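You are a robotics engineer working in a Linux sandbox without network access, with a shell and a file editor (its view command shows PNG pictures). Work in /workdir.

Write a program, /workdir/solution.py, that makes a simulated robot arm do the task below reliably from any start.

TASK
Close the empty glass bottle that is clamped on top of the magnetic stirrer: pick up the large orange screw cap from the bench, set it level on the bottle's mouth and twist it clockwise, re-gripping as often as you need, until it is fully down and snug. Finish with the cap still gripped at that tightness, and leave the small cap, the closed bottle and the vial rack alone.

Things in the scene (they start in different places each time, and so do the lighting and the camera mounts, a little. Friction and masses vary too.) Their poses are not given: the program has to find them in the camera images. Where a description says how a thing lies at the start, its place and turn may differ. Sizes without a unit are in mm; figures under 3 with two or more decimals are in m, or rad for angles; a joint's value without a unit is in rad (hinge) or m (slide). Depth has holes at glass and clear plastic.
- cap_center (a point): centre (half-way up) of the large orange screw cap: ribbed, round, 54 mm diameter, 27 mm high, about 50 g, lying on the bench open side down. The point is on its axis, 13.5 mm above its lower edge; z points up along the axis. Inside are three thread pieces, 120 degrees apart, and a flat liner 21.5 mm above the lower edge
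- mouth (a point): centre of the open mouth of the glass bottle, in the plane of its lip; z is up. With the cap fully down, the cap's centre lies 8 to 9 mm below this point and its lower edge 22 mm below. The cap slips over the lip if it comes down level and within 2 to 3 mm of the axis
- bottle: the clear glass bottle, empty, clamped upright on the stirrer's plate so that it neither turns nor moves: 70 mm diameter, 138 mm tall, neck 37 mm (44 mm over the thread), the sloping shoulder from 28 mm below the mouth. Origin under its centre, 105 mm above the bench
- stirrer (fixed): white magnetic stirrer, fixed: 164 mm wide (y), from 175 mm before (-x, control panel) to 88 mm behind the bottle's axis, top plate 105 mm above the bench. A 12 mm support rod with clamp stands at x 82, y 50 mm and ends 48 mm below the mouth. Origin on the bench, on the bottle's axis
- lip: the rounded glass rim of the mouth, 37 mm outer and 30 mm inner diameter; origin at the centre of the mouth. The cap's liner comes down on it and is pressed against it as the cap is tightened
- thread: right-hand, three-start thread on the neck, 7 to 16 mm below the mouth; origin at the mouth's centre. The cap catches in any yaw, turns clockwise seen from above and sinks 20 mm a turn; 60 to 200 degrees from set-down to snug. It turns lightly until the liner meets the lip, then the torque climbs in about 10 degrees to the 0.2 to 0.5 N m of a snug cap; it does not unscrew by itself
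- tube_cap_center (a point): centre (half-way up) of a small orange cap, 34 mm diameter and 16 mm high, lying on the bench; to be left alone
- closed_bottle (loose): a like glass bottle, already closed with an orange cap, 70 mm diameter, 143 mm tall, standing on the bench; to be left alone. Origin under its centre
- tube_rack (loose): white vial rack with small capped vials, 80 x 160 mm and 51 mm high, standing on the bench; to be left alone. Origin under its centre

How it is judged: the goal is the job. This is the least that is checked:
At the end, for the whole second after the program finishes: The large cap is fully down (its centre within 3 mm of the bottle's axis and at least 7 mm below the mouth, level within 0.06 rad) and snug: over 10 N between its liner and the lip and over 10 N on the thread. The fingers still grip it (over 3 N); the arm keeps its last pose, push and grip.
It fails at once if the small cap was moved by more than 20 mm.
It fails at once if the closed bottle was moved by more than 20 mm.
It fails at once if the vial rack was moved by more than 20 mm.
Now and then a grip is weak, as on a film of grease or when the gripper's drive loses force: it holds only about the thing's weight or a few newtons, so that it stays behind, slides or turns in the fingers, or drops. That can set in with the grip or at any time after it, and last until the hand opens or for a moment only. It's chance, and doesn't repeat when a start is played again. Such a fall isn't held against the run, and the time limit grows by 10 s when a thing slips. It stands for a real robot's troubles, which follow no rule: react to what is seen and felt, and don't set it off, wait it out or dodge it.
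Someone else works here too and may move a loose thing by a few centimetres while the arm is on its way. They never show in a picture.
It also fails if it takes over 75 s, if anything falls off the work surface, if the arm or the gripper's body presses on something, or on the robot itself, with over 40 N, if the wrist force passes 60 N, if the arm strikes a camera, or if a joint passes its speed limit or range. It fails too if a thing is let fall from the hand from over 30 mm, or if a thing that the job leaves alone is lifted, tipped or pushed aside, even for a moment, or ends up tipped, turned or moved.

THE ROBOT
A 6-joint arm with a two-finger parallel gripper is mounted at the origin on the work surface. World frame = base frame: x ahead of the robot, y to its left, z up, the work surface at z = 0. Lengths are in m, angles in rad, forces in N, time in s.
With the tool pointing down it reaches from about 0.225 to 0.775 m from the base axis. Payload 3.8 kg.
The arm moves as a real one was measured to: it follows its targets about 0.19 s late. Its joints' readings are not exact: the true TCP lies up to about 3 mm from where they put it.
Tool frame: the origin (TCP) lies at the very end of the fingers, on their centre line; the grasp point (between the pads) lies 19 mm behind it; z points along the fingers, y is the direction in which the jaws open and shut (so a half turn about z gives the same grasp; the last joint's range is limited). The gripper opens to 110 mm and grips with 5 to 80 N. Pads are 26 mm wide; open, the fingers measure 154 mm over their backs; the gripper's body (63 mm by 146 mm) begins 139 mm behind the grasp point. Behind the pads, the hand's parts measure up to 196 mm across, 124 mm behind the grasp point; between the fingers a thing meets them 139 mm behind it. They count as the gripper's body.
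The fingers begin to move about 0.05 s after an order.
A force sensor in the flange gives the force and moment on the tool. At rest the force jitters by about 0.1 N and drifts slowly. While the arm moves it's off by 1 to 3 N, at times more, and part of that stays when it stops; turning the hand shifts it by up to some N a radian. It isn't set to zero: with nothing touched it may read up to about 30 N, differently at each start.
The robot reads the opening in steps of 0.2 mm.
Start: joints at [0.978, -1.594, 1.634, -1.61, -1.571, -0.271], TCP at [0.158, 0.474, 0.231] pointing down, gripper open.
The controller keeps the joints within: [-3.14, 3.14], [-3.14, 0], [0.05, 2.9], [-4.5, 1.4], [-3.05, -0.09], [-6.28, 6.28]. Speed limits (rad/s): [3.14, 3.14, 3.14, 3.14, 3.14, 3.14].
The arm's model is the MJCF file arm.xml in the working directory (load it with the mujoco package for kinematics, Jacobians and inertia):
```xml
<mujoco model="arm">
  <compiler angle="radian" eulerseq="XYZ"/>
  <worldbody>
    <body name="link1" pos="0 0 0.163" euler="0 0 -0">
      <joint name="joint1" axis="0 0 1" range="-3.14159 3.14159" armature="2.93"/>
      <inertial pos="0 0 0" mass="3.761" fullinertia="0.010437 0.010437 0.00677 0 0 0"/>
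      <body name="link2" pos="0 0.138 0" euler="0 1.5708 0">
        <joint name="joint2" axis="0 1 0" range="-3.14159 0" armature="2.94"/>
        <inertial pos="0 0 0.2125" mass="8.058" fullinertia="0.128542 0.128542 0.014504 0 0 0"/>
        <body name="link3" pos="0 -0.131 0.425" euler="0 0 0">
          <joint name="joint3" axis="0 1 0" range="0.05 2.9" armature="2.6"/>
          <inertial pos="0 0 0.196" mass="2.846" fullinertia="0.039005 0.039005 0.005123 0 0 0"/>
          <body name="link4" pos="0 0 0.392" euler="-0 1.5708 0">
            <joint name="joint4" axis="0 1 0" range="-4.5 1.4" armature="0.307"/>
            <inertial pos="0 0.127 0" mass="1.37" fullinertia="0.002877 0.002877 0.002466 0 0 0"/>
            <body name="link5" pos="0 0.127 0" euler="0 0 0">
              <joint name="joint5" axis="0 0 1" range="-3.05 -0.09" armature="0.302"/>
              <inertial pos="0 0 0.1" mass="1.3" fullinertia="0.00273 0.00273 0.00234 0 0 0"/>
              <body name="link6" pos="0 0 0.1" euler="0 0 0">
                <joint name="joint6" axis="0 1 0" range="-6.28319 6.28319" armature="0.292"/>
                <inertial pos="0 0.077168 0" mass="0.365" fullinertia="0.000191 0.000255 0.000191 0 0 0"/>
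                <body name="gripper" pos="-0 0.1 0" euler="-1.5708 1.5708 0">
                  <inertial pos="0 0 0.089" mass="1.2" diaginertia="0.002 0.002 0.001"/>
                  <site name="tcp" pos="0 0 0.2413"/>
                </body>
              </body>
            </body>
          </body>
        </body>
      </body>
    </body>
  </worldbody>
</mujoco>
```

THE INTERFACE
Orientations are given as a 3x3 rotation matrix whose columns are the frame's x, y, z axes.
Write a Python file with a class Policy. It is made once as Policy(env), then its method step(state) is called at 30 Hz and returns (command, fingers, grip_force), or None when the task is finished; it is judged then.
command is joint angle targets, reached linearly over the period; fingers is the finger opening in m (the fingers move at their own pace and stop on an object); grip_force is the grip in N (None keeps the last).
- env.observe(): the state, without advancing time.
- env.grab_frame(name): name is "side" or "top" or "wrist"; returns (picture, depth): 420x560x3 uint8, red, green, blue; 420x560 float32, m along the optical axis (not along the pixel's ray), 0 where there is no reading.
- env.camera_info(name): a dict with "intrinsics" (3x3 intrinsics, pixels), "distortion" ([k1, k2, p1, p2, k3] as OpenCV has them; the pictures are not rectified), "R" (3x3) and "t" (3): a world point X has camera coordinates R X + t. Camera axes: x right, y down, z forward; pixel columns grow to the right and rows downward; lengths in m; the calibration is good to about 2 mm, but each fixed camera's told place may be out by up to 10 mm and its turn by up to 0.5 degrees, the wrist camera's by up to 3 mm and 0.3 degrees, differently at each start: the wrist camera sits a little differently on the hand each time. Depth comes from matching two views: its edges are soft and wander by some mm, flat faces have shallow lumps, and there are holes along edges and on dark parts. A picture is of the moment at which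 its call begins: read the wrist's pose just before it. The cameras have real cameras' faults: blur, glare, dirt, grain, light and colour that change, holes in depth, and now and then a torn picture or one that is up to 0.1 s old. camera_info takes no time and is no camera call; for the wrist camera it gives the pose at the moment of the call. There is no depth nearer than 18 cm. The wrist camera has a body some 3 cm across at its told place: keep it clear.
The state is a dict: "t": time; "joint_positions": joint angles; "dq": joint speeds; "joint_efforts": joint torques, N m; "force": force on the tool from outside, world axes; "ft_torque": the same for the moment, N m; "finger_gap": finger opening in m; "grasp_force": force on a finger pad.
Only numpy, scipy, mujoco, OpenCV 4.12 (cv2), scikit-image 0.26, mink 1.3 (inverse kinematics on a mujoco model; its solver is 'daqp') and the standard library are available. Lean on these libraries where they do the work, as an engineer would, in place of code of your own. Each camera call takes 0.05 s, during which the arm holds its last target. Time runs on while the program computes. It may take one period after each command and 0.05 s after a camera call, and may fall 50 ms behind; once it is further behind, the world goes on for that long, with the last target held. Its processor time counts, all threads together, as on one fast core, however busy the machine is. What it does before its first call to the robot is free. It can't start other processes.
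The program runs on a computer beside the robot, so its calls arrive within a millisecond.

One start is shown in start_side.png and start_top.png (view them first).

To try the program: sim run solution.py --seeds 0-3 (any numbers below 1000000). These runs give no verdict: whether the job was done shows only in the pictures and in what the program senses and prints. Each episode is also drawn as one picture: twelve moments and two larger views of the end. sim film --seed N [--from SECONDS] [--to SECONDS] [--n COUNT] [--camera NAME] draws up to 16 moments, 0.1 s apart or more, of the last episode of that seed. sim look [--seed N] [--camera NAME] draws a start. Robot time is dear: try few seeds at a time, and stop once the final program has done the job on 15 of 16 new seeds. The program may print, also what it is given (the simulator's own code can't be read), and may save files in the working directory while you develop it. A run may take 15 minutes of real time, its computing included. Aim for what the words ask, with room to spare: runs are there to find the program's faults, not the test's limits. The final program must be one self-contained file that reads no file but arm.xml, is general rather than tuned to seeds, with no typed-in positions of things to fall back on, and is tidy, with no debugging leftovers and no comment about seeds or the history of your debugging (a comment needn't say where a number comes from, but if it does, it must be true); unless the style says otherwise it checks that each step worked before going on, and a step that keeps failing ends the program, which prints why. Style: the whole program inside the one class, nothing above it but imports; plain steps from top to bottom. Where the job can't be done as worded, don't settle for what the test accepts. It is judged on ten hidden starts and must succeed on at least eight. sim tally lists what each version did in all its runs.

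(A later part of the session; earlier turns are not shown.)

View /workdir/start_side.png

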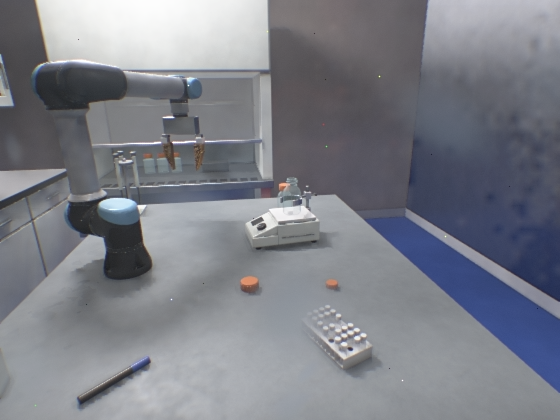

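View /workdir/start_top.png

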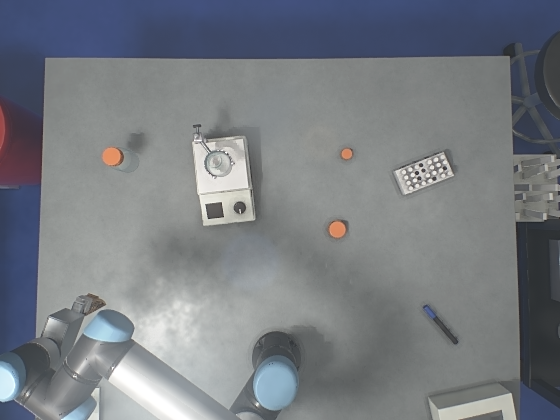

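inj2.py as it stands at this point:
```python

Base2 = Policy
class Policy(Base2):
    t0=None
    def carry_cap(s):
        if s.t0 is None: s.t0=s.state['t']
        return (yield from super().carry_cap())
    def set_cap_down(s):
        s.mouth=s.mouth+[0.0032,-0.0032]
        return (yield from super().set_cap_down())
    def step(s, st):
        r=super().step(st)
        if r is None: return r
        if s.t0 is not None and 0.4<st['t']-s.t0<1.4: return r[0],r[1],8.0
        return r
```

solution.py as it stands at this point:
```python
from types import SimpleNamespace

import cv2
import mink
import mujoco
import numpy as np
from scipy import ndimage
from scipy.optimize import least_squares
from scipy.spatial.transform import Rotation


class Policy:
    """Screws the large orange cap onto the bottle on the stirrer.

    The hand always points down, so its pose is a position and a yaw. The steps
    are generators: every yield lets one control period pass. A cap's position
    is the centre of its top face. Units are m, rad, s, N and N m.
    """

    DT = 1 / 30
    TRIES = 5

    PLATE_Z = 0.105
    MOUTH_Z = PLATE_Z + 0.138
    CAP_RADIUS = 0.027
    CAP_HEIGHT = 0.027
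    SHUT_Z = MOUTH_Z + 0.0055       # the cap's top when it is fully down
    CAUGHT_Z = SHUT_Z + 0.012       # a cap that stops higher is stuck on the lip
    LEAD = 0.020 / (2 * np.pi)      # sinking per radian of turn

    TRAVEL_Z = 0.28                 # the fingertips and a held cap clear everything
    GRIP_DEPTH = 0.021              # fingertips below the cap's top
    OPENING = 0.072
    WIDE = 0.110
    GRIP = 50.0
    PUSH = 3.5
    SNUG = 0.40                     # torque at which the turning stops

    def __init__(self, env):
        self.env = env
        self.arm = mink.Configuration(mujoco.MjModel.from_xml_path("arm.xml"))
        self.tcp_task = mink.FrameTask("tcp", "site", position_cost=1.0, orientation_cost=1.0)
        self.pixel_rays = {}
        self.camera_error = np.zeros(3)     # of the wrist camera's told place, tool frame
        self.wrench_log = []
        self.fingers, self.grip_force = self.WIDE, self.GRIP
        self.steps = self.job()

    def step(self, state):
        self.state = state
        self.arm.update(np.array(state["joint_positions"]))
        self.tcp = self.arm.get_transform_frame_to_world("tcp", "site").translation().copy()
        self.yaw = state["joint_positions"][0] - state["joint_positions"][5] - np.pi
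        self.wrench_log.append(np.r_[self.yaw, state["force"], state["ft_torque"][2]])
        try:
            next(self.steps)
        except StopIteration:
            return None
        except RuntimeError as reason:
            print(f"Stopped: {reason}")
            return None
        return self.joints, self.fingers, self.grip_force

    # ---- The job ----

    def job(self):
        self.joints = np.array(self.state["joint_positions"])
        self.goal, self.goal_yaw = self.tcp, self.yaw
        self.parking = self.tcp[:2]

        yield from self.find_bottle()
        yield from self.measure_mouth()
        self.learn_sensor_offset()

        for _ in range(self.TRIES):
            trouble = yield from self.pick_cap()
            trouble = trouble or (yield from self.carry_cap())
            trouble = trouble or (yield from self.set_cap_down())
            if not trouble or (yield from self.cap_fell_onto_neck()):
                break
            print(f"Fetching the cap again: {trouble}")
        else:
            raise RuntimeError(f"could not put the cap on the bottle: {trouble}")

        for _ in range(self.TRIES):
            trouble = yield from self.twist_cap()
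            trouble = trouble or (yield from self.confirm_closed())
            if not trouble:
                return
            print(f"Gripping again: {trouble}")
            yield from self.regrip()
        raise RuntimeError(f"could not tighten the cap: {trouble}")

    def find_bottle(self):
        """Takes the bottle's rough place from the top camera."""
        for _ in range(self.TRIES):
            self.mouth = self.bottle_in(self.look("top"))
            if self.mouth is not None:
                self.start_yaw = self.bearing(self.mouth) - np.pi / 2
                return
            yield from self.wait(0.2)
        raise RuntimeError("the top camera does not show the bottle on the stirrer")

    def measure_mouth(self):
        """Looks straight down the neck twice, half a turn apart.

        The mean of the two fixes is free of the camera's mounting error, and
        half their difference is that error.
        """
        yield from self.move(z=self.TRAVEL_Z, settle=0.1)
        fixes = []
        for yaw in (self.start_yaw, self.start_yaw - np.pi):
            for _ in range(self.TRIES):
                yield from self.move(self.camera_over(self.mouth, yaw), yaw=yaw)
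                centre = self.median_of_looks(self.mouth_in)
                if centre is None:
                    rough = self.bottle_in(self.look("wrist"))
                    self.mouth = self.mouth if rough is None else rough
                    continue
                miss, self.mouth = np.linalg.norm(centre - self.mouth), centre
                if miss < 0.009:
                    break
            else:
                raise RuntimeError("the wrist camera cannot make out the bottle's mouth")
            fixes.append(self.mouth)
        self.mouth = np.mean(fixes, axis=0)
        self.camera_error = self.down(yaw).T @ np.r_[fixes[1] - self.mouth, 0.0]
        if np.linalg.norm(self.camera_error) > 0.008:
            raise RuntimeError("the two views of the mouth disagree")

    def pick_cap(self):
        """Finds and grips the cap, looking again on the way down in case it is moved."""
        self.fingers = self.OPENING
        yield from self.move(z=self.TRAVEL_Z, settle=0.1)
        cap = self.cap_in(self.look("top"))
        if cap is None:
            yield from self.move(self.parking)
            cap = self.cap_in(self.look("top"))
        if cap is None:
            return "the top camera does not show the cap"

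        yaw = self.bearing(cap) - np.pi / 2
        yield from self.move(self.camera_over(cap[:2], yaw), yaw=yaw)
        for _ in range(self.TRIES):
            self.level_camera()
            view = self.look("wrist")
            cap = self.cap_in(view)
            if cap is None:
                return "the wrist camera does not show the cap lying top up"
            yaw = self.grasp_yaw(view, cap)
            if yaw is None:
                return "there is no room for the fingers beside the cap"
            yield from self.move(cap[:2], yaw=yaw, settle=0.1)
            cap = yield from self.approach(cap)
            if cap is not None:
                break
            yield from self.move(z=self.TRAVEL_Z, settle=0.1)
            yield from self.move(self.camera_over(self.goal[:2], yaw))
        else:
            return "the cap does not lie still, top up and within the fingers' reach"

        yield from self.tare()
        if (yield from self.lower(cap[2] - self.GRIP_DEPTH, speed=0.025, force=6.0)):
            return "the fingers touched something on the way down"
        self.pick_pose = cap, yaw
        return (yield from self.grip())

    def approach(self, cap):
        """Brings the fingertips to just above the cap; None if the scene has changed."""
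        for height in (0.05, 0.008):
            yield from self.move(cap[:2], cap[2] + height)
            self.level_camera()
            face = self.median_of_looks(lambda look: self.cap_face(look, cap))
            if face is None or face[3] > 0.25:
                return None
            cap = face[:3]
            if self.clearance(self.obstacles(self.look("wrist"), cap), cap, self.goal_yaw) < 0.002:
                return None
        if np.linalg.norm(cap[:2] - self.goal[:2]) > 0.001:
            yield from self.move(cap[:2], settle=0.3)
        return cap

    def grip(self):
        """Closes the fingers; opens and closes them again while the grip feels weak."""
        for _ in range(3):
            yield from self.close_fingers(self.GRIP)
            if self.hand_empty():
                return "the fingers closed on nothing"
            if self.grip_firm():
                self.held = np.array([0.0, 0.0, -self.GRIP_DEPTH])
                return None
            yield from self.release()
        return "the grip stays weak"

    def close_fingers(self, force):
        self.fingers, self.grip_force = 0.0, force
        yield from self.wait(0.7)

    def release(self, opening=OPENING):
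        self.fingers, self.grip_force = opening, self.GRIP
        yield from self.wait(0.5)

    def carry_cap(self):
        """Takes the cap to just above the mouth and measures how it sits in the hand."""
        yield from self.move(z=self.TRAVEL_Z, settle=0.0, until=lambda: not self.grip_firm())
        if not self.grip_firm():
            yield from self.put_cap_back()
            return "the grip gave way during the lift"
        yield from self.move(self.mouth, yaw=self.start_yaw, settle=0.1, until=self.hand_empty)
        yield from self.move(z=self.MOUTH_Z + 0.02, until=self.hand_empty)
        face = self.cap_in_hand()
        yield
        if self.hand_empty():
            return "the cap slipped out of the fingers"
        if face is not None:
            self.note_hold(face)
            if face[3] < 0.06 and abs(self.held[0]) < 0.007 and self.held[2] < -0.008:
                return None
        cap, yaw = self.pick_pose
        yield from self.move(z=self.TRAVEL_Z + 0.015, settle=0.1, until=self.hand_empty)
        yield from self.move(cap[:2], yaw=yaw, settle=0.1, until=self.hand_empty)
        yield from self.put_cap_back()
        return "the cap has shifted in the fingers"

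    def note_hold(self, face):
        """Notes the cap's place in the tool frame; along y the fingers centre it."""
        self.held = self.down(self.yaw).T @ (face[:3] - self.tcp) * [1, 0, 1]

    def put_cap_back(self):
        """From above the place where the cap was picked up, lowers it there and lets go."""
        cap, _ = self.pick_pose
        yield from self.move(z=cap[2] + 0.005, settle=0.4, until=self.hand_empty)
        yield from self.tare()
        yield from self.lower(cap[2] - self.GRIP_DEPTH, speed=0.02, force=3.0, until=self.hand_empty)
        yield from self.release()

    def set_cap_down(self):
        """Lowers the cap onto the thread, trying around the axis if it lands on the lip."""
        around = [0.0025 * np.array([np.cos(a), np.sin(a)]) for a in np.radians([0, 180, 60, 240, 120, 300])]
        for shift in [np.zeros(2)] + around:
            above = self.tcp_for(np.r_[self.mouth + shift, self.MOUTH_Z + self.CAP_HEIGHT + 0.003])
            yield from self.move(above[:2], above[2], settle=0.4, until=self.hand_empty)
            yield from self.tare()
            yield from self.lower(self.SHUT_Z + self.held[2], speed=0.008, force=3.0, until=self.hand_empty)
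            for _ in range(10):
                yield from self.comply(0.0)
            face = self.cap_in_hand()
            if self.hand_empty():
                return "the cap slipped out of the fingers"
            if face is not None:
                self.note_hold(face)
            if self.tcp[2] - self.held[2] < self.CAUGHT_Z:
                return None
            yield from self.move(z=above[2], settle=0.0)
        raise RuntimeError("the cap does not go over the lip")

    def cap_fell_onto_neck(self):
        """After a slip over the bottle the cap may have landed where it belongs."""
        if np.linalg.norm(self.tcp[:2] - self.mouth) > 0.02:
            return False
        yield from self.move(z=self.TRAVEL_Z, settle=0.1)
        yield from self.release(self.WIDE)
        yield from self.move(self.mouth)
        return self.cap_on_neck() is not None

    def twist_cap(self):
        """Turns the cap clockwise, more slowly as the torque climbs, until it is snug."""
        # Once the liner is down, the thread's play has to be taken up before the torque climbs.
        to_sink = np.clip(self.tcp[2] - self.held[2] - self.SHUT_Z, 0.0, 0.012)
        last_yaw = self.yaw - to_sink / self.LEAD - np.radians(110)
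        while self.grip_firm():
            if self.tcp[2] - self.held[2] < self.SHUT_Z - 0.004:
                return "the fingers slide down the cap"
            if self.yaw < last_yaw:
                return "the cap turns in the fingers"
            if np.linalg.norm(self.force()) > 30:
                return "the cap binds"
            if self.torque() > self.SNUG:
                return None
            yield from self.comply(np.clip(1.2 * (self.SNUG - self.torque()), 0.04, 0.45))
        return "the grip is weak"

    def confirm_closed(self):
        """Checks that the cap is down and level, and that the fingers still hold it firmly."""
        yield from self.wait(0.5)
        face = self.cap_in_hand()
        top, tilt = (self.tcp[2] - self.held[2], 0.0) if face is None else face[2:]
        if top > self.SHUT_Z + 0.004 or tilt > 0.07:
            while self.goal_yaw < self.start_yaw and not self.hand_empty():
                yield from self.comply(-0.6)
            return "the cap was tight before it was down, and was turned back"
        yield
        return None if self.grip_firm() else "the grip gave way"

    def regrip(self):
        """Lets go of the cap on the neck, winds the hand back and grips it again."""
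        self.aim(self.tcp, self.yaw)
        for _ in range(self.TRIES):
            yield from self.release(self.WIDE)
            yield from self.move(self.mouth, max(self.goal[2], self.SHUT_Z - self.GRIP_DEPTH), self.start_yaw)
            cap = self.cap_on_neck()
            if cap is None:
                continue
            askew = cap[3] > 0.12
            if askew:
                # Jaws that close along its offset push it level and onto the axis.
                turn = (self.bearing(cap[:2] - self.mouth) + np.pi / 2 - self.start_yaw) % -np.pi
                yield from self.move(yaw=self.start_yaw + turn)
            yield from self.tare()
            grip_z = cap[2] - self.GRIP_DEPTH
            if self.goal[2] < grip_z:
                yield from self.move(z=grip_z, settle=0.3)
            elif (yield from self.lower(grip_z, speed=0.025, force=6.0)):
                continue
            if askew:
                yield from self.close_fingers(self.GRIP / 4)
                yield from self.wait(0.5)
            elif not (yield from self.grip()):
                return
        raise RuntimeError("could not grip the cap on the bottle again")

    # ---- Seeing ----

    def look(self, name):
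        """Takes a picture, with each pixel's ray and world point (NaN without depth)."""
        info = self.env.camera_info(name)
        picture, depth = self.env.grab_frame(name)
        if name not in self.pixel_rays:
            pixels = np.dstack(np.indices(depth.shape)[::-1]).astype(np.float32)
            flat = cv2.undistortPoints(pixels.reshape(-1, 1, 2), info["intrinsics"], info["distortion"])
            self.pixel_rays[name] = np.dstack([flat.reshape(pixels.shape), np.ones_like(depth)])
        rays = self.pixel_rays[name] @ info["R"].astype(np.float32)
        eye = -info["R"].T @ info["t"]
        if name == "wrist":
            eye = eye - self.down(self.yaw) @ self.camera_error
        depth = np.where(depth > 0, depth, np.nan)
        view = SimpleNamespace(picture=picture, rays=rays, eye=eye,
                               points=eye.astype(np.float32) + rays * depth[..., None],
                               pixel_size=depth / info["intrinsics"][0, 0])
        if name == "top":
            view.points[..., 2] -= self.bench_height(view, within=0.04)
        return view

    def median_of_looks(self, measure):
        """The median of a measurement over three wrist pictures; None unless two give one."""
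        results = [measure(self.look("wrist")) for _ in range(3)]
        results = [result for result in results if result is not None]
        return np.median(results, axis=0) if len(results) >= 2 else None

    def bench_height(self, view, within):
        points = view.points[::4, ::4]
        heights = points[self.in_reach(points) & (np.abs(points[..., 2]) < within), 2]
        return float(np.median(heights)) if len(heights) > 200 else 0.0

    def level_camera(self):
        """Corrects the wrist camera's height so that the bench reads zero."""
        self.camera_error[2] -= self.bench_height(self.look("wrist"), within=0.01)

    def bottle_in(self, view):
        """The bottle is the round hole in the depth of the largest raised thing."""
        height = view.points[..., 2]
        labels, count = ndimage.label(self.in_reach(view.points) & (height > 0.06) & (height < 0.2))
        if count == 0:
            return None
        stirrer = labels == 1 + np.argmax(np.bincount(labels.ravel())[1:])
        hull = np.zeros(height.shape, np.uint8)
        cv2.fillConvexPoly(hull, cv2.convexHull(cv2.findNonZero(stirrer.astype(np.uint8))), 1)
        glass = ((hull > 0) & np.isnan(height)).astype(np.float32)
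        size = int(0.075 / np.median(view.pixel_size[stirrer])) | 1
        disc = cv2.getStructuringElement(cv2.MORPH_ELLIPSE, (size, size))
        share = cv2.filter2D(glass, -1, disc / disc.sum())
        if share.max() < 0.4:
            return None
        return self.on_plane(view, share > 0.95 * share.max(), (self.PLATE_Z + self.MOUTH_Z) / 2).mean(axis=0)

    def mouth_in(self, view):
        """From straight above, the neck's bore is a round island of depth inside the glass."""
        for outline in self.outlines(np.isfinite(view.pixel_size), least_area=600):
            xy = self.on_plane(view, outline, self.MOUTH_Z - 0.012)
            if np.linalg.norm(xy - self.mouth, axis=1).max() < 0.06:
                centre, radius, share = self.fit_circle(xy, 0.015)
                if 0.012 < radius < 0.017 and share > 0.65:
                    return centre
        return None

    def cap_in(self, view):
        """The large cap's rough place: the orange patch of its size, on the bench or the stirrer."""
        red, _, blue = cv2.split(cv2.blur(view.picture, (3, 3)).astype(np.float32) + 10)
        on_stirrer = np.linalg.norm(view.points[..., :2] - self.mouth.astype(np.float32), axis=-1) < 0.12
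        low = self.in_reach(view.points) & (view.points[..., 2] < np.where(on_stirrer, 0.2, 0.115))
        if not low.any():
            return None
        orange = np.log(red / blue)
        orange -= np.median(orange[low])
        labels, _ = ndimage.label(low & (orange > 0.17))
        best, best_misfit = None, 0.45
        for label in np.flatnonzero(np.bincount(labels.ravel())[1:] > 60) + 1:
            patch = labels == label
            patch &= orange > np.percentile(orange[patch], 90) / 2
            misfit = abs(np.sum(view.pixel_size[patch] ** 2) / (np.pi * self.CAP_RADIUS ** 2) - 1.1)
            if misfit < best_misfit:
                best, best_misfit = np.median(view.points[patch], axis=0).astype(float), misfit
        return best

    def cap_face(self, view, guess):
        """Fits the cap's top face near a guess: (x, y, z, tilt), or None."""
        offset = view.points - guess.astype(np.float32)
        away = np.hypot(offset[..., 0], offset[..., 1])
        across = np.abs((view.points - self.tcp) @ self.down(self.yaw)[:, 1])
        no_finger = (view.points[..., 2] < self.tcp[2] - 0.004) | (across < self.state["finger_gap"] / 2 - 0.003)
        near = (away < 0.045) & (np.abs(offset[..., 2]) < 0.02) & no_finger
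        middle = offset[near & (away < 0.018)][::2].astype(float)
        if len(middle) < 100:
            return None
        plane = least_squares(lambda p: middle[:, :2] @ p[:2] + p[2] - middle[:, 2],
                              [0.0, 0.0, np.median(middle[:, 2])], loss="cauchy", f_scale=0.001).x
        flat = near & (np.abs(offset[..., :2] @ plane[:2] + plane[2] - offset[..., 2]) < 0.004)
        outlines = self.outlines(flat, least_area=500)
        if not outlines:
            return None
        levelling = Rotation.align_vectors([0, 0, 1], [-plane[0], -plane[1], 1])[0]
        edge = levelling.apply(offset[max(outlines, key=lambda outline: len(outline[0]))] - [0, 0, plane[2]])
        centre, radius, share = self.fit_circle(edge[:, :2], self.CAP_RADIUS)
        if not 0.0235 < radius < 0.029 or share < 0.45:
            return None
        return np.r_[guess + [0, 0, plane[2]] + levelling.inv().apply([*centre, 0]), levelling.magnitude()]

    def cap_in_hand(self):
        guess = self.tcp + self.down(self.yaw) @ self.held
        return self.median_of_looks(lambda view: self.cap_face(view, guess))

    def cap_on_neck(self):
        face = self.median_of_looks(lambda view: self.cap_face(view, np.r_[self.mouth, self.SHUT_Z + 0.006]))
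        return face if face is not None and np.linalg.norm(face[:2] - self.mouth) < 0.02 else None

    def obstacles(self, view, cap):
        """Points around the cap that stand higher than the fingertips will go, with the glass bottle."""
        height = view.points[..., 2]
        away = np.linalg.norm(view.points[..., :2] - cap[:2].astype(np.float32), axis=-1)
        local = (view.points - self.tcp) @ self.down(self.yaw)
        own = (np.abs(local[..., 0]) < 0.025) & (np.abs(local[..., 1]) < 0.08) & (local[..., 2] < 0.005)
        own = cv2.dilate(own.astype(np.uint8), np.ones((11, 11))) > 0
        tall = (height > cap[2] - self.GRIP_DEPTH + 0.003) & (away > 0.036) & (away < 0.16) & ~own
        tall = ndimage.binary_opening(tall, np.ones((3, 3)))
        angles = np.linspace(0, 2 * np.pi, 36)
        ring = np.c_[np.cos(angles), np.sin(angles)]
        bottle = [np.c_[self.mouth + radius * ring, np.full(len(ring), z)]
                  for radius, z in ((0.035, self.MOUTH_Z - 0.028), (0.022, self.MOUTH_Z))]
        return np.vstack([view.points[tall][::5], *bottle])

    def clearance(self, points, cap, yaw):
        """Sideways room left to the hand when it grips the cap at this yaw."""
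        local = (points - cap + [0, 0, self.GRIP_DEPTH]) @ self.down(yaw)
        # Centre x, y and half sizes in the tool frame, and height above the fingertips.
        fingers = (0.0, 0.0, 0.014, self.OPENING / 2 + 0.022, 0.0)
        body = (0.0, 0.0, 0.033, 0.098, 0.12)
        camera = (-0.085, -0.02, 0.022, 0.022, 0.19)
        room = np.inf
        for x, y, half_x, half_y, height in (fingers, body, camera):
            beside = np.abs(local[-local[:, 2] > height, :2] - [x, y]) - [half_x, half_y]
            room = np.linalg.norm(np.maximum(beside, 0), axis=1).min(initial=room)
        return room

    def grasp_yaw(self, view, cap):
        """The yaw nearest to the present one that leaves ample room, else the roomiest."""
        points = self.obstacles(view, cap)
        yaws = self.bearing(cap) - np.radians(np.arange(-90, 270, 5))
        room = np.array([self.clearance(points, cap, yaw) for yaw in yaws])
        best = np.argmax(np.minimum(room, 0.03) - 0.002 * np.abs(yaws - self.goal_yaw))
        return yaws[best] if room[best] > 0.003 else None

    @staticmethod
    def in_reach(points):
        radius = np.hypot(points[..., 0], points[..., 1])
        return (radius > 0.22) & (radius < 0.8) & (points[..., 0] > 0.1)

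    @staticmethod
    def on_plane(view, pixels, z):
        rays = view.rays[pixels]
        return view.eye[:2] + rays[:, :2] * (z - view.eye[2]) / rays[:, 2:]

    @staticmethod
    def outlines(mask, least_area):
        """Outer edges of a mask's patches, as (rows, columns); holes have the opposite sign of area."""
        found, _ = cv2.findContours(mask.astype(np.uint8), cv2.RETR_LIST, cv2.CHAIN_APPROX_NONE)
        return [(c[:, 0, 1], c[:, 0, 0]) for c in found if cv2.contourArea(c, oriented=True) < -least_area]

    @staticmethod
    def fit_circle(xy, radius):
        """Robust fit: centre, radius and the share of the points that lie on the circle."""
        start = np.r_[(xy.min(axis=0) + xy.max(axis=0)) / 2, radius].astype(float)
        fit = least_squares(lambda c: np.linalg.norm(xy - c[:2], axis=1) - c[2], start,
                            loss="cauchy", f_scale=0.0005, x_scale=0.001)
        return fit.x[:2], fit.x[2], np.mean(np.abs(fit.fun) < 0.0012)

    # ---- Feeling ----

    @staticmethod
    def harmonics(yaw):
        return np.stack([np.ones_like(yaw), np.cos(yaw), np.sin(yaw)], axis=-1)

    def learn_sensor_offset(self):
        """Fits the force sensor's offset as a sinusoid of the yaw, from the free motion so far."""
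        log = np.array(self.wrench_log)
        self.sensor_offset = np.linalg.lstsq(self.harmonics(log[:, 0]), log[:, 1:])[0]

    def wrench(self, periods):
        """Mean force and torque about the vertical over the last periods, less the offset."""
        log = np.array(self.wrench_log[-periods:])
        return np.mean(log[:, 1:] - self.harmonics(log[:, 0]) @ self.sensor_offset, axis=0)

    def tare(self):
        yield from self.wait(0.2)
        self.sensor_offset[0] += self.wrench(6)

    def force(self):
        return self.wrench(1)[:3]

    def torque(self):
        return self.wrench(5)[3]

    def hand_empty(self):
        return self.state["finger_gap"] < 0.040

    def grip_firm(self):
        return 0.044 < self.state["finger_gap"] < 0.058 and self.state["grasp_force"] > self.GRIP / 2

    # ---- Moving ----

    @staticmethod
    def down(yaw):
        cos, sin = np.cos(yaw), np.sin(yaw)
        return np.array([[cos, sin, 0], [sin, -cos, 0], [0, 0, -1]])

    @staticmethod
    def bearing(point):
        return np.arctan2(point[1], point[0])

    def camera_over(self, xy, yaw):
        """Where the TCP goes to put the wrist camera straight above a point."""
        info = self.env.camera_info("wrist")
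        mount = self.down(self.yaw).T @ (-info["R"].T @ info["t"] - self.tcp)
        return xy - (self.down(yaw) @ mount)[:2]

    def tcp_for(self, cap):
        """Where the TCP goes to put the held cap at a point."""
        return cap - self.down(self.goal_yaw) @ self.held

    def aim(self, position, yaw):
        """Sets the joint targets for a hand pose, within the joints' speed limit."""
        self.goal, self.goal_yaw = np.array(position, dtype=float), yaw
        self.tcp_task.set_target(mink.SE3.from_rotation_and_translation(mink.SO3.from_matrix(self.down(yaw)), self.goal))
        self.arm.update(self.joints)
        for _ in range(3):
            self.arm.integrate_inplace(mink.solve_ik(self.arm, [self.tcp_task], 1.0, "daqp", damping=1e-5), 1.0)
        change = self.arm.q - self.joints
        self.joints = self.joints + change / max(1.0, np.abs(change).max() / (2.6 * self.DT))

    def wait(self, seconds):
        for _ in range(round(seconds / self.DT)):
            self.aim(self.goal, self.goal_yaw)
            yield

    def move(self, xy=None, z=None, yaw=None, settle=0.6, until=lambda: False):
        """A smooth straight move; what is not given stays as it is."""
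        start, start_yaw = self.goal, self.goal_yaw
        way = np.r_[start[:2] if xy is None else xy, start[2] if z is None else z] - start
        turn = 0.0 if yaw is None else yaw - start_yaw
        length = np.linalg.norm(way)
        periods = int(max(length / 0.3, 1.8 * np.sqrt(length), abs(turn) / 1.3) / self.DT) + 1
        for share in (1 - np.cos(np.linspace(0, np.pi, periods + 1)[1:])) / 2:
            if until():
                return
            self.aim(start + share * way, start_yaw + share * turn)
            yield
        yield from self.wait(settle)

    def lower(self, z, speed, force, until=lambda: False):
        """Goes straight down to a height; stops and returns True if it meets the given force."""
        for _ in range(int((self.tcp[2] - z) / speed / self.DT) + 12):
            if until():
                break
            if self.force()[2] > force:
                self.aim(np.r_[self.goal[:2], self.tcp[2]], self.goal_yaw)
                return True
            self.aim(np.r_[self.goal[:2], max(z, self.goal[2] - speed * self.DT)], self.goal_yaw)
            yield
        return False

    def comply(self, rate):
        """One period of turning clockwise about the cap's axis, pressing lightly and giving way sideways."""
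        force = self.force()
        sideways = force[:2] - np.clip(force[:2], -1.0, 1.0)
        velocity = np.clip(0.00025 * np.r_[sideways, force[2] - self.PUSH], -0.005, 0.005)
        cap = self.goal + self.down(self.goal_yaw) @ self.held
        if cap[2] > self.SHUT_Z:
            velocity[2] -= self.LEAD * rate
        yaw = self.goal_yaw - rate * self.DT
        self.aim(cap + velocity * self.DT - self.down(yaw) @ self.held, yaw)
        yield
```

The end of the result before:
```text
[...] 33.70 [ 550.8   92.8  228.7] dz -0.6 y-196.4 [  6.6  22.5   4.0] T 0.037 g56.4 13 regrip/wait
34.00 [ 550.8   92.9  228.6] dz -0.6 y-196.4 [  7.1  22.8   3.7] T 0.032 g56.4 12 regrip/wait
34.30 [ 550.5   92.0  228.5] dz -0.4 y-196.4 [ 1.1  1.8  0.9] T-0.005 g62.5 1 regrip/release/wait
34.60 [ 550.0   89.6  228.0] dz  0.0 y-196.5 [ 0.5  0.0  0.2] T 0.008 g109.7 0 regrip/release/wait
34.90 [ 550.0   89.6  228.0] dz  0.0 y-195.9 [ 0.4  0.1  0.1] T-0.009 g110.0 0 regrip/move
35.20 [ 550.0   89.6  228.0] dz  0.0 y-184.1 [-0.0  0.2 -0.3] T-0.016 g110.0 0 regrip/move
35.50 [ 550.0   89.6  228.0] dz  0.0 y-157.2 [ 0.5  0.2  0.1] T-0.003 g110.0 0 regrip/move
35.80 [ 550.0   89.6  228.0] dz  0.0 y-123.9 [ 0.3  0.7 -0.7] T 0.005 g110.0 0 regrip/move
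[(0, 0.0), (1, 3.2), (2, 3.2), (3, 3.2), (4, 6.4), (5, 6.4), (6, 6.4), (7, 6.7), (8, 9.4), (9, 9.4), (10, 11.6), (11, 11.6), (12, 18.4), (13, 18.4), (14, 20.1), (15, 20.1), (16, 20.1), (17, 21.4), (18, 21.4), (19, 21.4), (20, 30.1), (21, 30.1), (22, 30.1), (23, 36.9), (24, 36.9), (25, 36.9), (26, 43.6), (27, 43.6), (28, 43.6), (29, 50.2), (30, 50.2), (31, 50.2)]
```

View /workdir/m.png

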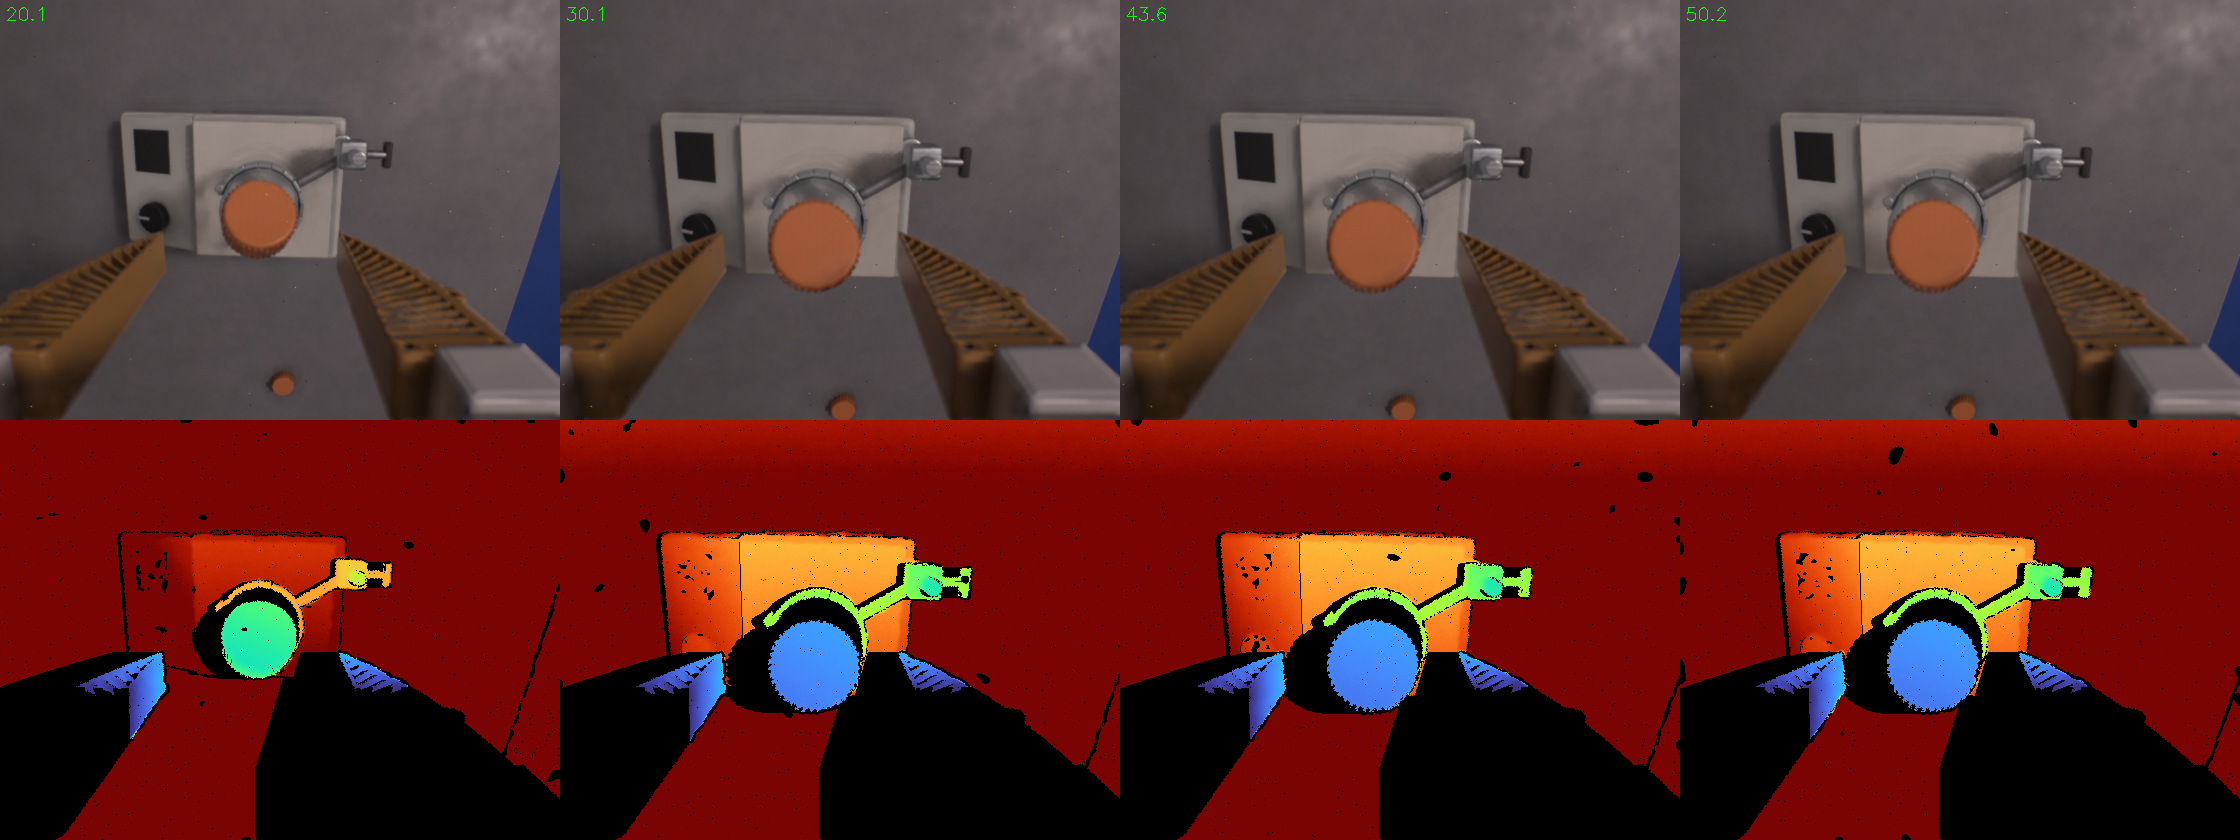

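```bash
cd /workdir; python - <<'E'
s=open('solution.py').read()
def rep(a,b):
    global s
    assert s.count(a)==1,a
    s=s.replace(a,b)
def between(a,b,new):
    global s
    i=s.index(a); j=s.index(b,i); s=s[:i]+new+s[j:]
rep("SHUT_Z + 0.012 ","SHUT_Z + 0.011 ")
rep('''        cap, yaw = self.pick_pose
        yield from self.move(z=self.TRAVEL_Z + 0.015, settle=0.1, until=self.hand_empty)
        yield from self.move(cap[:2], yaw=yaw, settle=0.1, until=self.hand_empty)
        yield from self.put_cap_back()
''','''        yield from self.put_cap_back()
''')
rep('''        """From above the place where the cap was picked up, lowers it there and lets go."""
        cap, _ = self.pick_pose
''','''        """Lays the cap down where it was picked up, so that it settles level again."""
        cap, yaw = self.pick_pose
        if np.linalg.norm(self.goal[:2] - cap[:2]) > 0.005:
            yield from self.move(z=self.TRAVEL_Z + 0.015, settle=0.1, until=self.hand_empty)
            yield from self.move(cap[:2], yaw=yaw, settle=0.1, until=self.hand_empty)
''')
between('''        around = [0.0025''',"    def twist_cap(",'''        shifts = [np.zeros(2)] + [0.0025 * np.array([np.cos(a), np.sin(a)])
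                                  for a in np.radians([0, 120, 240, 60, 180, 300])]
        for _ in range(2 * self.TRIES):
            shift = shifts.pop(0)
            above = self.tcp_for(np.r_[self.mouth + shift, self.MOUTH_Z + self.CAP_HEIGHT + 0.003])
            yield from self.move(above[:2], above[2], settle=0.4, until=self.hand_empty)
            yield from self.tare()
            yield from self.lower(self.SHUT_Z + self.held[2], speed=0.008, force=3.0, until=self.hand_empty)
            for _ in range(10):
                yield from self.comply(0.0)
            face = self.cap_in_hand()
            if self.hand_empty():
                return "the cap slipped out of the fingers"
            if face is not None:
                self.note_hold(face)
            if self.tcp[2] - self.held[2] < self.CAUGHT_Z:
                return None
            # The rounded lip pushes the cap towards the axis.
            push = self.wrench(8)[:2]
            if np.linalg.norm(push) > 1.2:
                shifts.insert(0, shift + 0.002 * push / np.linalg.norm(push))
            else:
                shifts.append(1.6 * shift)
            yield from self.move(z=above[2], settle=0.0)
        raise RuntimeError("the cap does not go over the lip")

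    def cap_fell_onto_neck(self):
        """After a slip over the bottle: True if the cap sits level on it. One that hangs askew is taken off."""
        if np.linalg.norm(self.tcp[:2] - self.mouth) > 0.06:
            return False
        yield from self.move(z=self.TRAVEL_Z, settle=0.1)
        yield from self.release()
        yield from self.move(self.mouth)
        cap = self.cap_on_neck()
        if cap is None:
            return False
        if cap[3] < 0.12:
            return True
        turn = (self.bearing(cap[:2] - self.mouth) - self.start_yaw) % -np.pi
        yield from self.move((2 * cap[:2] + self.mouth) / 3, yaw=self.start_yaw + turn)
        yield from self.tare()
        if not (yield from self.lower(cap[2] - self.GRIP_DEPTH, speed=0.025, force=6.0)):
            yield from self.grip()
            yield from self.put_cap_back()
        return False

''')
between("    def regrip(self):","    # ---- Seeing",'''    def regrip(self):
        """Lets go of the cap on the neck, winds the hand back and grips it again."""
        self.aim(self.tcp, self.yaw)
        for _ in range(self.TRIES):
            yield from self.release()
            yield from self.move(self.mouth, max(self.goal[2], self.SHUT_Z - self.GRIP_DEPTH), self.start_yaw)
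            cap = self.cap_on_neck()
            if cap is None:
                continue
            yield from self.tare()
            grip_z = cap[2] - self.GRIP_DEPTH
            if self.goal[2] < grip_z:
                yield from self.move(z=grip_z, settle=0.3)
            elif (yield from self.lower(grip_z, speed=0.025, force=6.0)):
                continue
            if not (yield from self.grip()):
                return
        raise RuntimeError("could not grip the cap on the bottle again")

''')
between("    def close_fingers(","    def carry_cap(",'''    def release(self):
        self.fingers = self.OPENING
        yield from self.wait(0.5)

''')
rep('''            yield from self.close_fingers(self.GRIP)
''','''            self.fingers = 0.0
            yield from self.wait(0.7)
''')
rep("        self.fingers, self.grip_force = self.WIDE, self.GRIP\n","        self.fingers = 0.110\n")
rep("    WIDE = 0.110\n","")
rep("self.fingers, self.grip_force\n","self.fingers, self.GRIP\n")
open('solution.py','w').write(s)
E
sed -i 's/if s.t0 is not None and 0.4<st.*/pass/; s/0.0032,-0.0032/0.0028,-0.0028/' inj2.py
cat solution.py wrap.py inj2.py > dev_inj.py; sim run dev_inj.py --seeds 23
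(cat solution.py wrap.py; echo "DROP=2.0"; cat inj.py) > dev_inj.py; sim run dev_inj.py --seeds 22
```

```text
seed 23: ran (43.8 s)
  peaks (forces smoothed over 0.04 s; joint_speed as a share of its limit): {'wrist_N': 5.12, 'joint_speed': 0.82}; upsets: ['cap was moved 27 mm at 11.2 s']
  printed:
    19.8 inhand (array([ -0.5,  -1. , -21. ]), 'rel', array([ 0.8,  0.8, 35.5]), 'tilt 0.001 yaw -0')
    22.5 inhand (array([ -0.4,  -1.2, -21.1]), 'rel', array([ 1.3,  0.2, 15.1]), 'tilt 0.004 yaw -0')
    24.5 inhand (array([ -0.4,  -1.2, -21.1]), 'rel', array([ 3.5,  0.5, 20.9]), 'tilt 0.003 yaw 0')
    27.2 inhand (array([ -0.5,  -1. , -21.1]), 'rel', array([ 1.9,  1.5, 15. ]), 'tilt 0.006 yaw 0')
    30.3 inhand (array([ -0.4,  -1.2, -21.2]), 'rel', array([-0.4,  2.5, 12.4]), 'tilt 0.002 yaw 0')
    34.5 inhand (array([ -0.4,  -1.3, -21.1]), 'rel', array([-1.8,  3.3,  3.3]), 'tilt 0.005 yaw -0')
    41.1 inhand (array([ -0.5,  -1.2, -21.1]), 'rel', array([-2.9,  2. , -0.9]), 'tilt 0.003 yaw -127')
    hold T min 0.342 mean 0.350 max 0.358 last 0.351
    log 21 camerr [ 0.4 -0.1 -1. ] F [2.1 0.6 2.8] T 0.355 j6 0.337 grip 50 tcp-mouth [ -2.9   3.4 -22. ]
seed 23 drawn, picture: /workdir/pics/film_26_23.png
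1 run
seed 22: ran (57.31 s, 0.06 s of it while the program computed)
  peaks (forces smoothed over 0.04 s; joint_speed as a share of its limit): {'wrist_N': 23.46, 'joint_speed': 0.82}
  printed:
    inject drop 17.6 [547.8  83.4 280. ]
    18.4 inhand None
    Fetching the cap again: the cap slipped out of the fingers
    45.1 inhand (array([ -0.4,  -1.4, -21. ]), 'rel', array([ 1.3,  0.6, 35.5]), 'tilt 0.005 yaw -0')
    49.5 inhand (array([ -0.3,  -1.4, -21.1]), 'rel', array([1.5, 0.1, 1.1]), 'tilt 0.004 yaw -0')
    54.6 inhand (array([ -0.4,  -1.5, -21. ]), 'rel', array([ 0.3, -1.6, -1.2]), 'tilt 0.003 yaw -95')
    hold T min 0.210 mean 0.217 max 0.226 last 0.218
    log 22 camerr [0.1 0.3 2.2] F [-0.6 -0.9  2.1] T 0.210 j6 0.217 grip 50 tcp-mouth [ -0.2  -0.1 -22.3]
seed 22 drawn, picture: /workdir/pics/film_27_22.png
1 run
```

```bash
cd /workdir; python - <<'E'
s=open('solution.py').read()
def rep(a,b):
    global s
    assert s.count(a)==1,a
    s=s.replace(a,b)
rep('''            if self.tcp[2] - self.held[2] < self.CAUGHT_Z:
                return None
''','''            if self.cap_top() < self.CAUGHT_Z:
                self.mouth = self.mouth + shift
                return None
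''')
rep("np.clip(self.tcp[2] - self.held[2] - self.SHUT_Z,","np.clip(self.cap_top() - self.SHUT_Z,")
rep('''        while self.grip_firm():
            if self.tcp[2] - self.held[2] < self.SHUT_Z - 0.004:
''','''        lowest = min(self.cap_top(), self.SHUT_Z) - 0.004
        while self.grip_firm():
            if self.cap_top() < lowest:
''')
rep("(self.tcp[2] - self.held[2], 0.0)","(self.cap_top(), 0.0)")
rep('''    def put_cap_back(self):''','''    def cap_top(self):
        """The held cap's height, provided it has not slid in the fingers."""
        return self.tcp[2] - self.held[2]

    def put_cap_back(self):''')
rep('''        return None if self.grip_firm() else "the grip gave way"
''','''        if not self.grip_firm():
            return "the grip gave way"
        print(f"Closed: the cap's top is {1000 * (top - self.MOUTH_Z):.1f} mm above the mouth, tilted {tilt:.3f} rad, "
              f"held at {self.torque():.2f} N m with a grip of {self.state['grasp_force']:.0f} N")
        return None
''')
rep('''        self.wrench_log = []
''','''        self.wrench_log = []                # yaw, force and torque about the vertical, per period
        self.mouth = None                   # x, y of the bottle's axis
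        self.held = None                    # the gripped cap's position, tool frame
''')
rep('''    The hand always points down, so its pose is a position and a yaw. The steps
    are generators: every yield lets one control period pass. A cap's position
    is the centre of its top face. Units are m, rad, s, N and N m.
''','''    The hand always points down, so its pose is a position and a yaw. The steps
    are generators: every yield lets one control period pass. A step that can be
    tried again returns what went wrong, or None. The cap's position is the
    centre of its top face. Units are m, rad, s, N and N m.
''')
open('solution.py','w').write(s)
E
sed -n 1,300p solution.py; sim run solution.py --seeds 200-207
```

```text
from types import SimpleNamespace

import cv2
import mink
import mujoco
import numpy as np
from scipy import ndimage
from scipy.optimize import least_squares
from scipy.spatial.transform import Rotation


class Policy:
    """Screws the large orange cap onto the bottle on the stirrer.

    The hand always points down, so its pose is a position and a yaw. The steps
    are generators: every yield lets one control period pass. A step that can be
    tried again returns what went wrong, or None. The cap's position is the
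    centre of its top face. Units are m, rad, s, N and N m.
    """

    DT = 1 / 30
    TRIES = 5

    PLATE_Z = 0.105
    MOUTH_Z = PLATE_Z + 0.138
    CAP_RADIUS = 0.027
    CAP_HEIGHT = 0.027
    SHUT_Z = MOUTH_Z + 0.0055       # the cap's top when it is fully down
    CAUGHT_Z = SHUT_Z + 0.011       # a cap that stops higher is stuck on the lip
    LEAD = 0.020 / (2 * np.pi)      # sinking per radian of turn

    TRAVEL_Z = 0.28                 # the fingertips and a held cap clear everything
    GRIP_DEPTH = 0.021              # fingertips below the cap's top
    OPENING = 0.072
    GRIP = 50.0
    PUSH = 3.5
    SNUG = 0.40                     # torque at which the turning stops

    def __init__(self, env):
        self.env = env
        self.arm = mink.Configuration(mujoco.MjModel.from_xml_path("arm.xml"))
        self.tcp_task = mink.FrameTask("tcp", "site", position_cost=1.0, orientation_cost=1.0)
        self.pixel_rays = {}
        self.camera_error = np.zeros(3)     # of the wrist camera's told place, tool frame
        self.wrench_log = []                # yaw, force and torque about the vertical, per period
        self.mouth = None                   # x, y of the bottle's axis
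        self.held = None                    # the gripped cap's position, tool frame
        self.fingers = 0.110
        self.steps = self.job()

    def step(self, state):
        self.state = state
        self.arm.update(np.array(state["joint_positions"]))
        self.tcp = self.arm.get_transform_frame_to_world("tcp", "site").translation().copy()
        self.yaw = state["joint_positions"][0] - state["joint_positions"][5] - np.pi
        self.wrench_log.append(np.r_[self.yaw, state["force"], state["ft_torque"][2]])
        try:
            next(self.steps)
        except StopIteration:
            return None
        except RuntimeError as reason:
            print(f"Stopped: {reason}")
            return None
        return self.joints, self.fingers, self.GRIP

    # ---- The job ----

    def job(self):
        self.joints = np.array(self.state["joint_positions"])
        self.goal, self.goal_yaw = self.tcp, self.yaw
        self.parking = self.tcp[:2]

        yield from self.find_bottle()
        yield from self.measure_mouth()
        self.learn_sensor_offset()

        for _ in range(self.TRIES):
            trouble = yield from self.pick_cap()
            trouble = trouble or (yield from self.carry_cap())
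            trouble = trouble or (yield from self.set_cap_down())
            if not trouble or (yield from self.cap_fell_onto_neck()):
                break
            print(f"Fetching the cap again: {trouble}")
        else:
            raise RuntimeError(f"could not put the cap on the bottle: {trouble}")

        for _ in range(self.TRIES):
            trouble = yield from self.twist_cap()
            trouble = trouble or (yield from self.confirm_closed())
            if not trouble:
                return
            print(f"Gripping again: {trouble}")
            yield from self.regrip()
        raise RuntimeError(f"could not tighten the cap: {trouble}")

    def find_bottle(self):
        """Takes the bottle's rough place from the top camera."""
        for _ in range(self.TRIES):
            self.mouth = self.bottle_in(self.look("top"))
            if self.mouth is not None:
                self.start_yaw = self.bearing(self.mouth) - np.pi / 2
                return
            yield from self.wait(0.2)
        raise RuntimeError("the top camera does not show the bottle on the stirrer")

    def measure_mouth(self):
        """Looks straight down the neck twice, half a turn apart.

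        The mean of the two fixes is free of the camera's mounting error, and
        half their difference is that error.
        """
        yield from self.move(z=self.TRAVEL_Z, settle=0.1)
        fixes = []
        for yaw in (self.start_yaw, self.start_yaw - np.pi):
            for _ in range(self.TRIES):
                yield from self.move(self.camera_over(self.mouth, yaw), yaw=yaw)
                centre = self.median_of_looks(self.mouth_in)
                if centre is None:
                    rough = self.bottle_in(self.look("wrist"))
                    self.mouth = self.mouth if rough is None else rough
                    continue
                miss, self.mouth = np.linalg.norm(centre - self.mouth), centre
                if miss < 0.009:
                    break
            else:
                raise RuntimeError("the wrist camera cannot make out the bottle's mouth")
            fixes.append(self.mouth)
        self.mouth = np.mean(fixes, axis=0)
        self.camera_error = self.down(yaw).T @ np.r_[fixes[1] - self.mouth, 0.0]
        if np.linalg.norm(self.camera_error) > 0.008:
            raise RuntimeError("the two views of the mouth disagree")

    def pick_cap(self):
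        """Finds and grips the cap, looking again on the way down in case it is moved."""
        self.fingers = self.OPENING
        yield from self.move(z=self.TRAVEL_Z, settle=0.1)
        cap = self.cap_in(self.look("top"))
        if cap is None:
            yield from self.move(self.parking)
            cap = self.cap_in(self.look("top"))
        if cap is None:
            return "the top camera does not show the cap"

        yaw = self.bearing(cap) - np.pi / 2
        yield from self.move(self.camera_over(cap[:2], yaw), yaw=yaw)
        for _ in range(self.TRIES):
            self.level_camera()
            view = self.look("wrist")
            cap = self.cap_in(view)
            if cap is None:
                return "the wrist camera does not show the cap lying top up"
            yaw = self.grasp_yaw(view, cap)
            if yaw is None:
                return "there is no room for the fingers beside the cap"
            yield from self.move(cap[:2], yaw=yaw, settle=0.1)
            cap = yield from self.approach(cap)
            if cap is not None:
                break
            yield from self.move(z=self.TRAVEL_Z, settle=0.1)
            yield from self.move(self.camera_over(self.goal[:2], yaw))
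        else:
            return "the cap does not lie still, top up and within the fingers' reach"

        yield from self.tare()
        if (yield from self.lower(cap[2] - self.GRIP_DEPTH, speed=0.025, force=6.0)):
            return "the fingers touched something on the way down"
        self.pick_pose = cap, yaw
        return (yield from self.grip())

    def approach(self, cap):
        """Brings the fingertips to just above the cap; None if the scene has changed."""
        for height in (0.05, 0.008):
            yield from self.move(cap[:2], cap[2] + height)
            self.level_camera()
            face = self.median_of_looks(lambda look: self.cap_face(look, cap))
            if face is None or face[3] > 0.25:
                return None
            cap = face[:3]
            if self.clearance(self.obstacles(self.look("wrist"), cap), cap, self.goal_yaw) < 0.002:
                return None
        if np.linalg.norm(cap[:2] - self.goal[:2]) > 0.001:
            yield from self.move(cap[:2], settle=0.3)
        return cap

    def grip(self):
        """Closes the fingers; opens and closes them again while the grip feels weak."""
        for _ in range(3):
            self.fingers = 0.0
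            yield from self.wait(0.7)
            if self.hand_empty():
                return "the fingers closed on nothing"
            if self.grip_firm():
                self.held = np.array([0.0, 0.0, -self.GRIP_DEPTH])
                return None
            yield from self.release()
        return "the grip stays weak"

    def release(self):
        self.fingers = self.OPENING
        yield from self.wait(0.5)

    def carry_cap(self):
        """Takes the cap to just above the mouth and measures how it sits in the hand."""
        yield from self.move(z=self.TRAVEL_Z, settle=0.0, until=lambda: not self.grip_firm())
        if not self.grip_firm():
            yield from self.put_cap_back()
            return "the grip gave way during the lift"
        yield from self.move(self.mouth, yaw=self.start_yaw, settle=0.1, until=self.hand_empty)
        yield from self.move(z=self.MOUTH_Z + 0.02, until=self.hand_empty)
        face = self.cap_in_hand()
        yield
        if self.hand_empty():
            return "the cap slipped out of the fingers"
        if face is not None:
            self.note_hold(face)
            if face[3] < 0.06 and abs(self.held[0]) < 0.007 and self.held[2] < -0.008:
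                return None
        yield from self.put_cap_back()
        return "the cap has shifted in the fingers"

    def note_hold(self, face):
        """Notes the cap's place in the tool frame; along y the fingers centre it."""
        self.held = self.down(self.yaw).T @ (face[:3] - self.tcp) * [1, 0, 1]

    def cap_top(self):
        """The held cap's height, provided it has not slid in the fingers."""
        return self.tcp[2] - self.held[2]

    def put_cap_back(self):
        """Lays the cap down where it was picked up, so that it settles level again."""
        cap, yaw = self.pick_pose
        if np.linalg.norm(self.goal[:2] - cap[:2]) > 0.005:
            yield from self.move(z=self.TRAVEL_Z + 0.015, settle=0.1, until=self.hand_empty)
            yield from self.move(cap[:2], yaw=yaw, settle=0.1, until=self.hand_empty)
        yield from self.move(z=cap[2] + 0.005, settle=0.4, until=self.hand_empty)
        yield from self.tare()
        yield from self.lower(cap[2] - self.GRIP_DEPTH, speed=0.02, force=3.0, until=self.hand_empty)
        yield from self.release()

    def set_cap_down(self):
        """Lowers the cap onto the thread, trying around the axis if it lands on the lip."""
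        shifts = [np.zeros(2)] + [0.0025 * np.array([np.cos(a), np.sin(a)])
                                  for a in np.radians([0, 120, 240, 60, 180, 300])]
        for _ in range(2 * self.TRIES):
            shift = shifts.pop(0)
            above = self.tcp_for(np.r_[self.mouth + shift, self.MOUTH_Z + self.CAP_HEIGHT + 0.003])
            yield from self.move(above[:2], above[2], settle=0.4, until=self.hand_empty)
            yield from self.tare()
            yield from self.lower(self.SHUT_Z + self.held[2], speed=0.008, force=3.0, until=self.hand_empty)
            for _ in range(10):
                yield from self.comply(0.0)
            face = self.cap_in_hand()
            if self.hand_empty():
                return "the cap slipped out of the fingers"
            if face is not None:
                self.note_hold(face)
            if self.cap_top() < self.CAUGHT_Z:
                self.mouth = self.mouth + shift
                return None
            # The rounded lip pushes the cap towards the axis.
            push = self.wrench(8)[:2]
            if np.linalg.norm(push) > 1.2:
                shifts.insert(0, shift + 0.002 * push / np.linalg.norm(push))
            else:
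                shifts.append(1.6 * shift)
            yield from self.move(z=above[2], settle=0.0)
        raise RuntimeError("the cap does not go over the lip")

    def cap_fell_onto_neck(self):
        """After a slip over the bottle: True if the cap sits level on it. One that hangs askew is taken off."""
        if np.linalg.norm(self.tcp[:2] - self.mouth) > 0.06:
            return False
        yield from self.move(z=self.TRAVEL_Z, settle=0.1)
        yield from self.release()
        yield from self.move(self.mouth)
        cap = self.cap_on_neck()
        if cap is None:
            return False
        if cap[3] < 0.12:
            return True
        turn = (self.bearing(cap[:2] - self.mouth) - self.start_yaw) % -np.pi
        yield from self.move((2 * cap[:2] + self.mouth) / 3, yaw=self.start_yaw + turn)
        yield from self.tare()
        if not (yield from self.lower(cap[2] - self.GRIP_DEPTH, speed=0.025, force=6.0)):
            yield from self.grip()
            yield from self.put_cap_back()
        return False

    def twist_cap(self):
        """Turns the cap clockwise, more slowly as the torque climbs, until it is snug."""
        # Once the liner is down, the thread's play has to be taken up before the torque climbs.
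        to_sink = np.clip(self.cap_top() - self.SHUT_Z, 0.0, 0.012)
        last_yaw = self.yaw - to_sink / self.LEAD - np.radians(110)
        lowest = min(self.cap_top(), self.SHUT_Z) - 0.004
        while self.grip_firm():
            if self.cap_top() < lowest:
                return "the fingers slide down the cap"
            if self.yaw < last_yaw:
                return "the cap turns in the fingers"
            if np.linalg.norm(self.force()) > 30:
seed 200: ran (34.23 s)
  peaks (forces smoothed over 0.04 s; joint_speed as a share of its limit): {'wrist_N': 6.7, 'joint_speed': 0.82}
  printed:
    Closed: the cap's top is 4.4 mm above the mouth, tilted 0.004 rad, held at 0.10 N m with a grip of 50 N
seed 201: ran (30.45 s)
  peaks (forces smoothed over 0.04 s; joint_speed as a share of its limit): {'wrist_N': 5.03, 'joint_speed': 0.82}
  printed:
    Closed: the cap's top is 4.2 mm above the mouth, tilted 0.003 rad, held at 0.33 N m with a grip of 50 N
seed 202: ran (31.35 s)
  peaks (forces smoothed over 0.04 s; joint_speed as a share of its limit): {'wrist_N': 6.39, 'joint_speed': 0.82}
  printed:
    Closed: the cap's top is 4.5 mm above the mouth, tilted 0.004 rad, held at 0.40 N m with a grip of 50 N
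seed 203: ran (32.87 s)
  peaks (forces smoothed over 0.04 s; joint_speed as a share of its limit): {'wrist_N': 5.75, 'joint_speed': 0.82}; upsets: ['cap was moved 23 mm at 11.6 s']
  printed:
    Closed: the cap's top is 4.2 mm above the mouth, tilted 0.008 rad, held at 0.21 N m with a grip of 50 N
seed 204: ran (32.9 s)
  peaks (forces smoothed over 0.04 s; joint_speed as a share of its limit): {'wrist_N': 5.13, 'joint_speed': 0.82}
  printed:
    Closed: the cap's top is 4.6 mm above the mouth, tilted 0.004 rad, held at 0.31 N m with a grip of 50 N
seed 205: ran (34.42 s)
  peaks (forces smoothed over 0.04 s; joint_speed as a share of its limit): {'wrist_N': 4.38, 'joint_speed': 0.82}; upsets: ['cap was moved 21 mm at 10.7 s']
  printed:
    Closed: the cap's top is 4.4 mm above the mouth, tilted 0.008 rad, held at 0.24 N m with a grip of 50 N
seed 206: ran (31.35 s)
  peaks (forces smoothed over 0.04 s; joint_speed as a share of its limit): {'wrist_N': 4.87, 'joint_speed': 0.79}; upsets: ['cap was moved 22 mm at 10.8 s']
  printed:
    Closed: the cap's top is 4.2 mm above the mouth, tilted 0.009 rad, held at 0.27 N m with a grip of 50 N
seed 207: ran (33.73 s)
  peaks (forces smoothed over 0.04 s; joint_speed as a share of its limit): {'wrist_N': 4.59, 'joint_speed': 0.82}; upsets: ['cap was moved 16 mm at 11.2 s']
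  printed:
    Closed: the cap's top is 4.6 mm above the mouth, tilted 0.007 rad, held at 0.48 N m with a grip of 50 N
seed 200 drawn, picture: /workdir/pics/film_35_200.png
seed 201 drawn, picture: /workdir/pics/film_35_201.png
seed 202 drawn, picture: /workdir/pics/film_35_202.png
seed 203 drawn, picture: /workdir/pics/film_35_203.png
seed 204 drawn, picture: /workdir/pics/film_35_204.png
seed 205 drawn, picture: /workdir/pics/film_35_205.png
seed 206 drawn, picture: /workdir/pics/film_35_206.png
seed 207 drawn, picture: /workdir/pics/film_35_207.png
8 run
```

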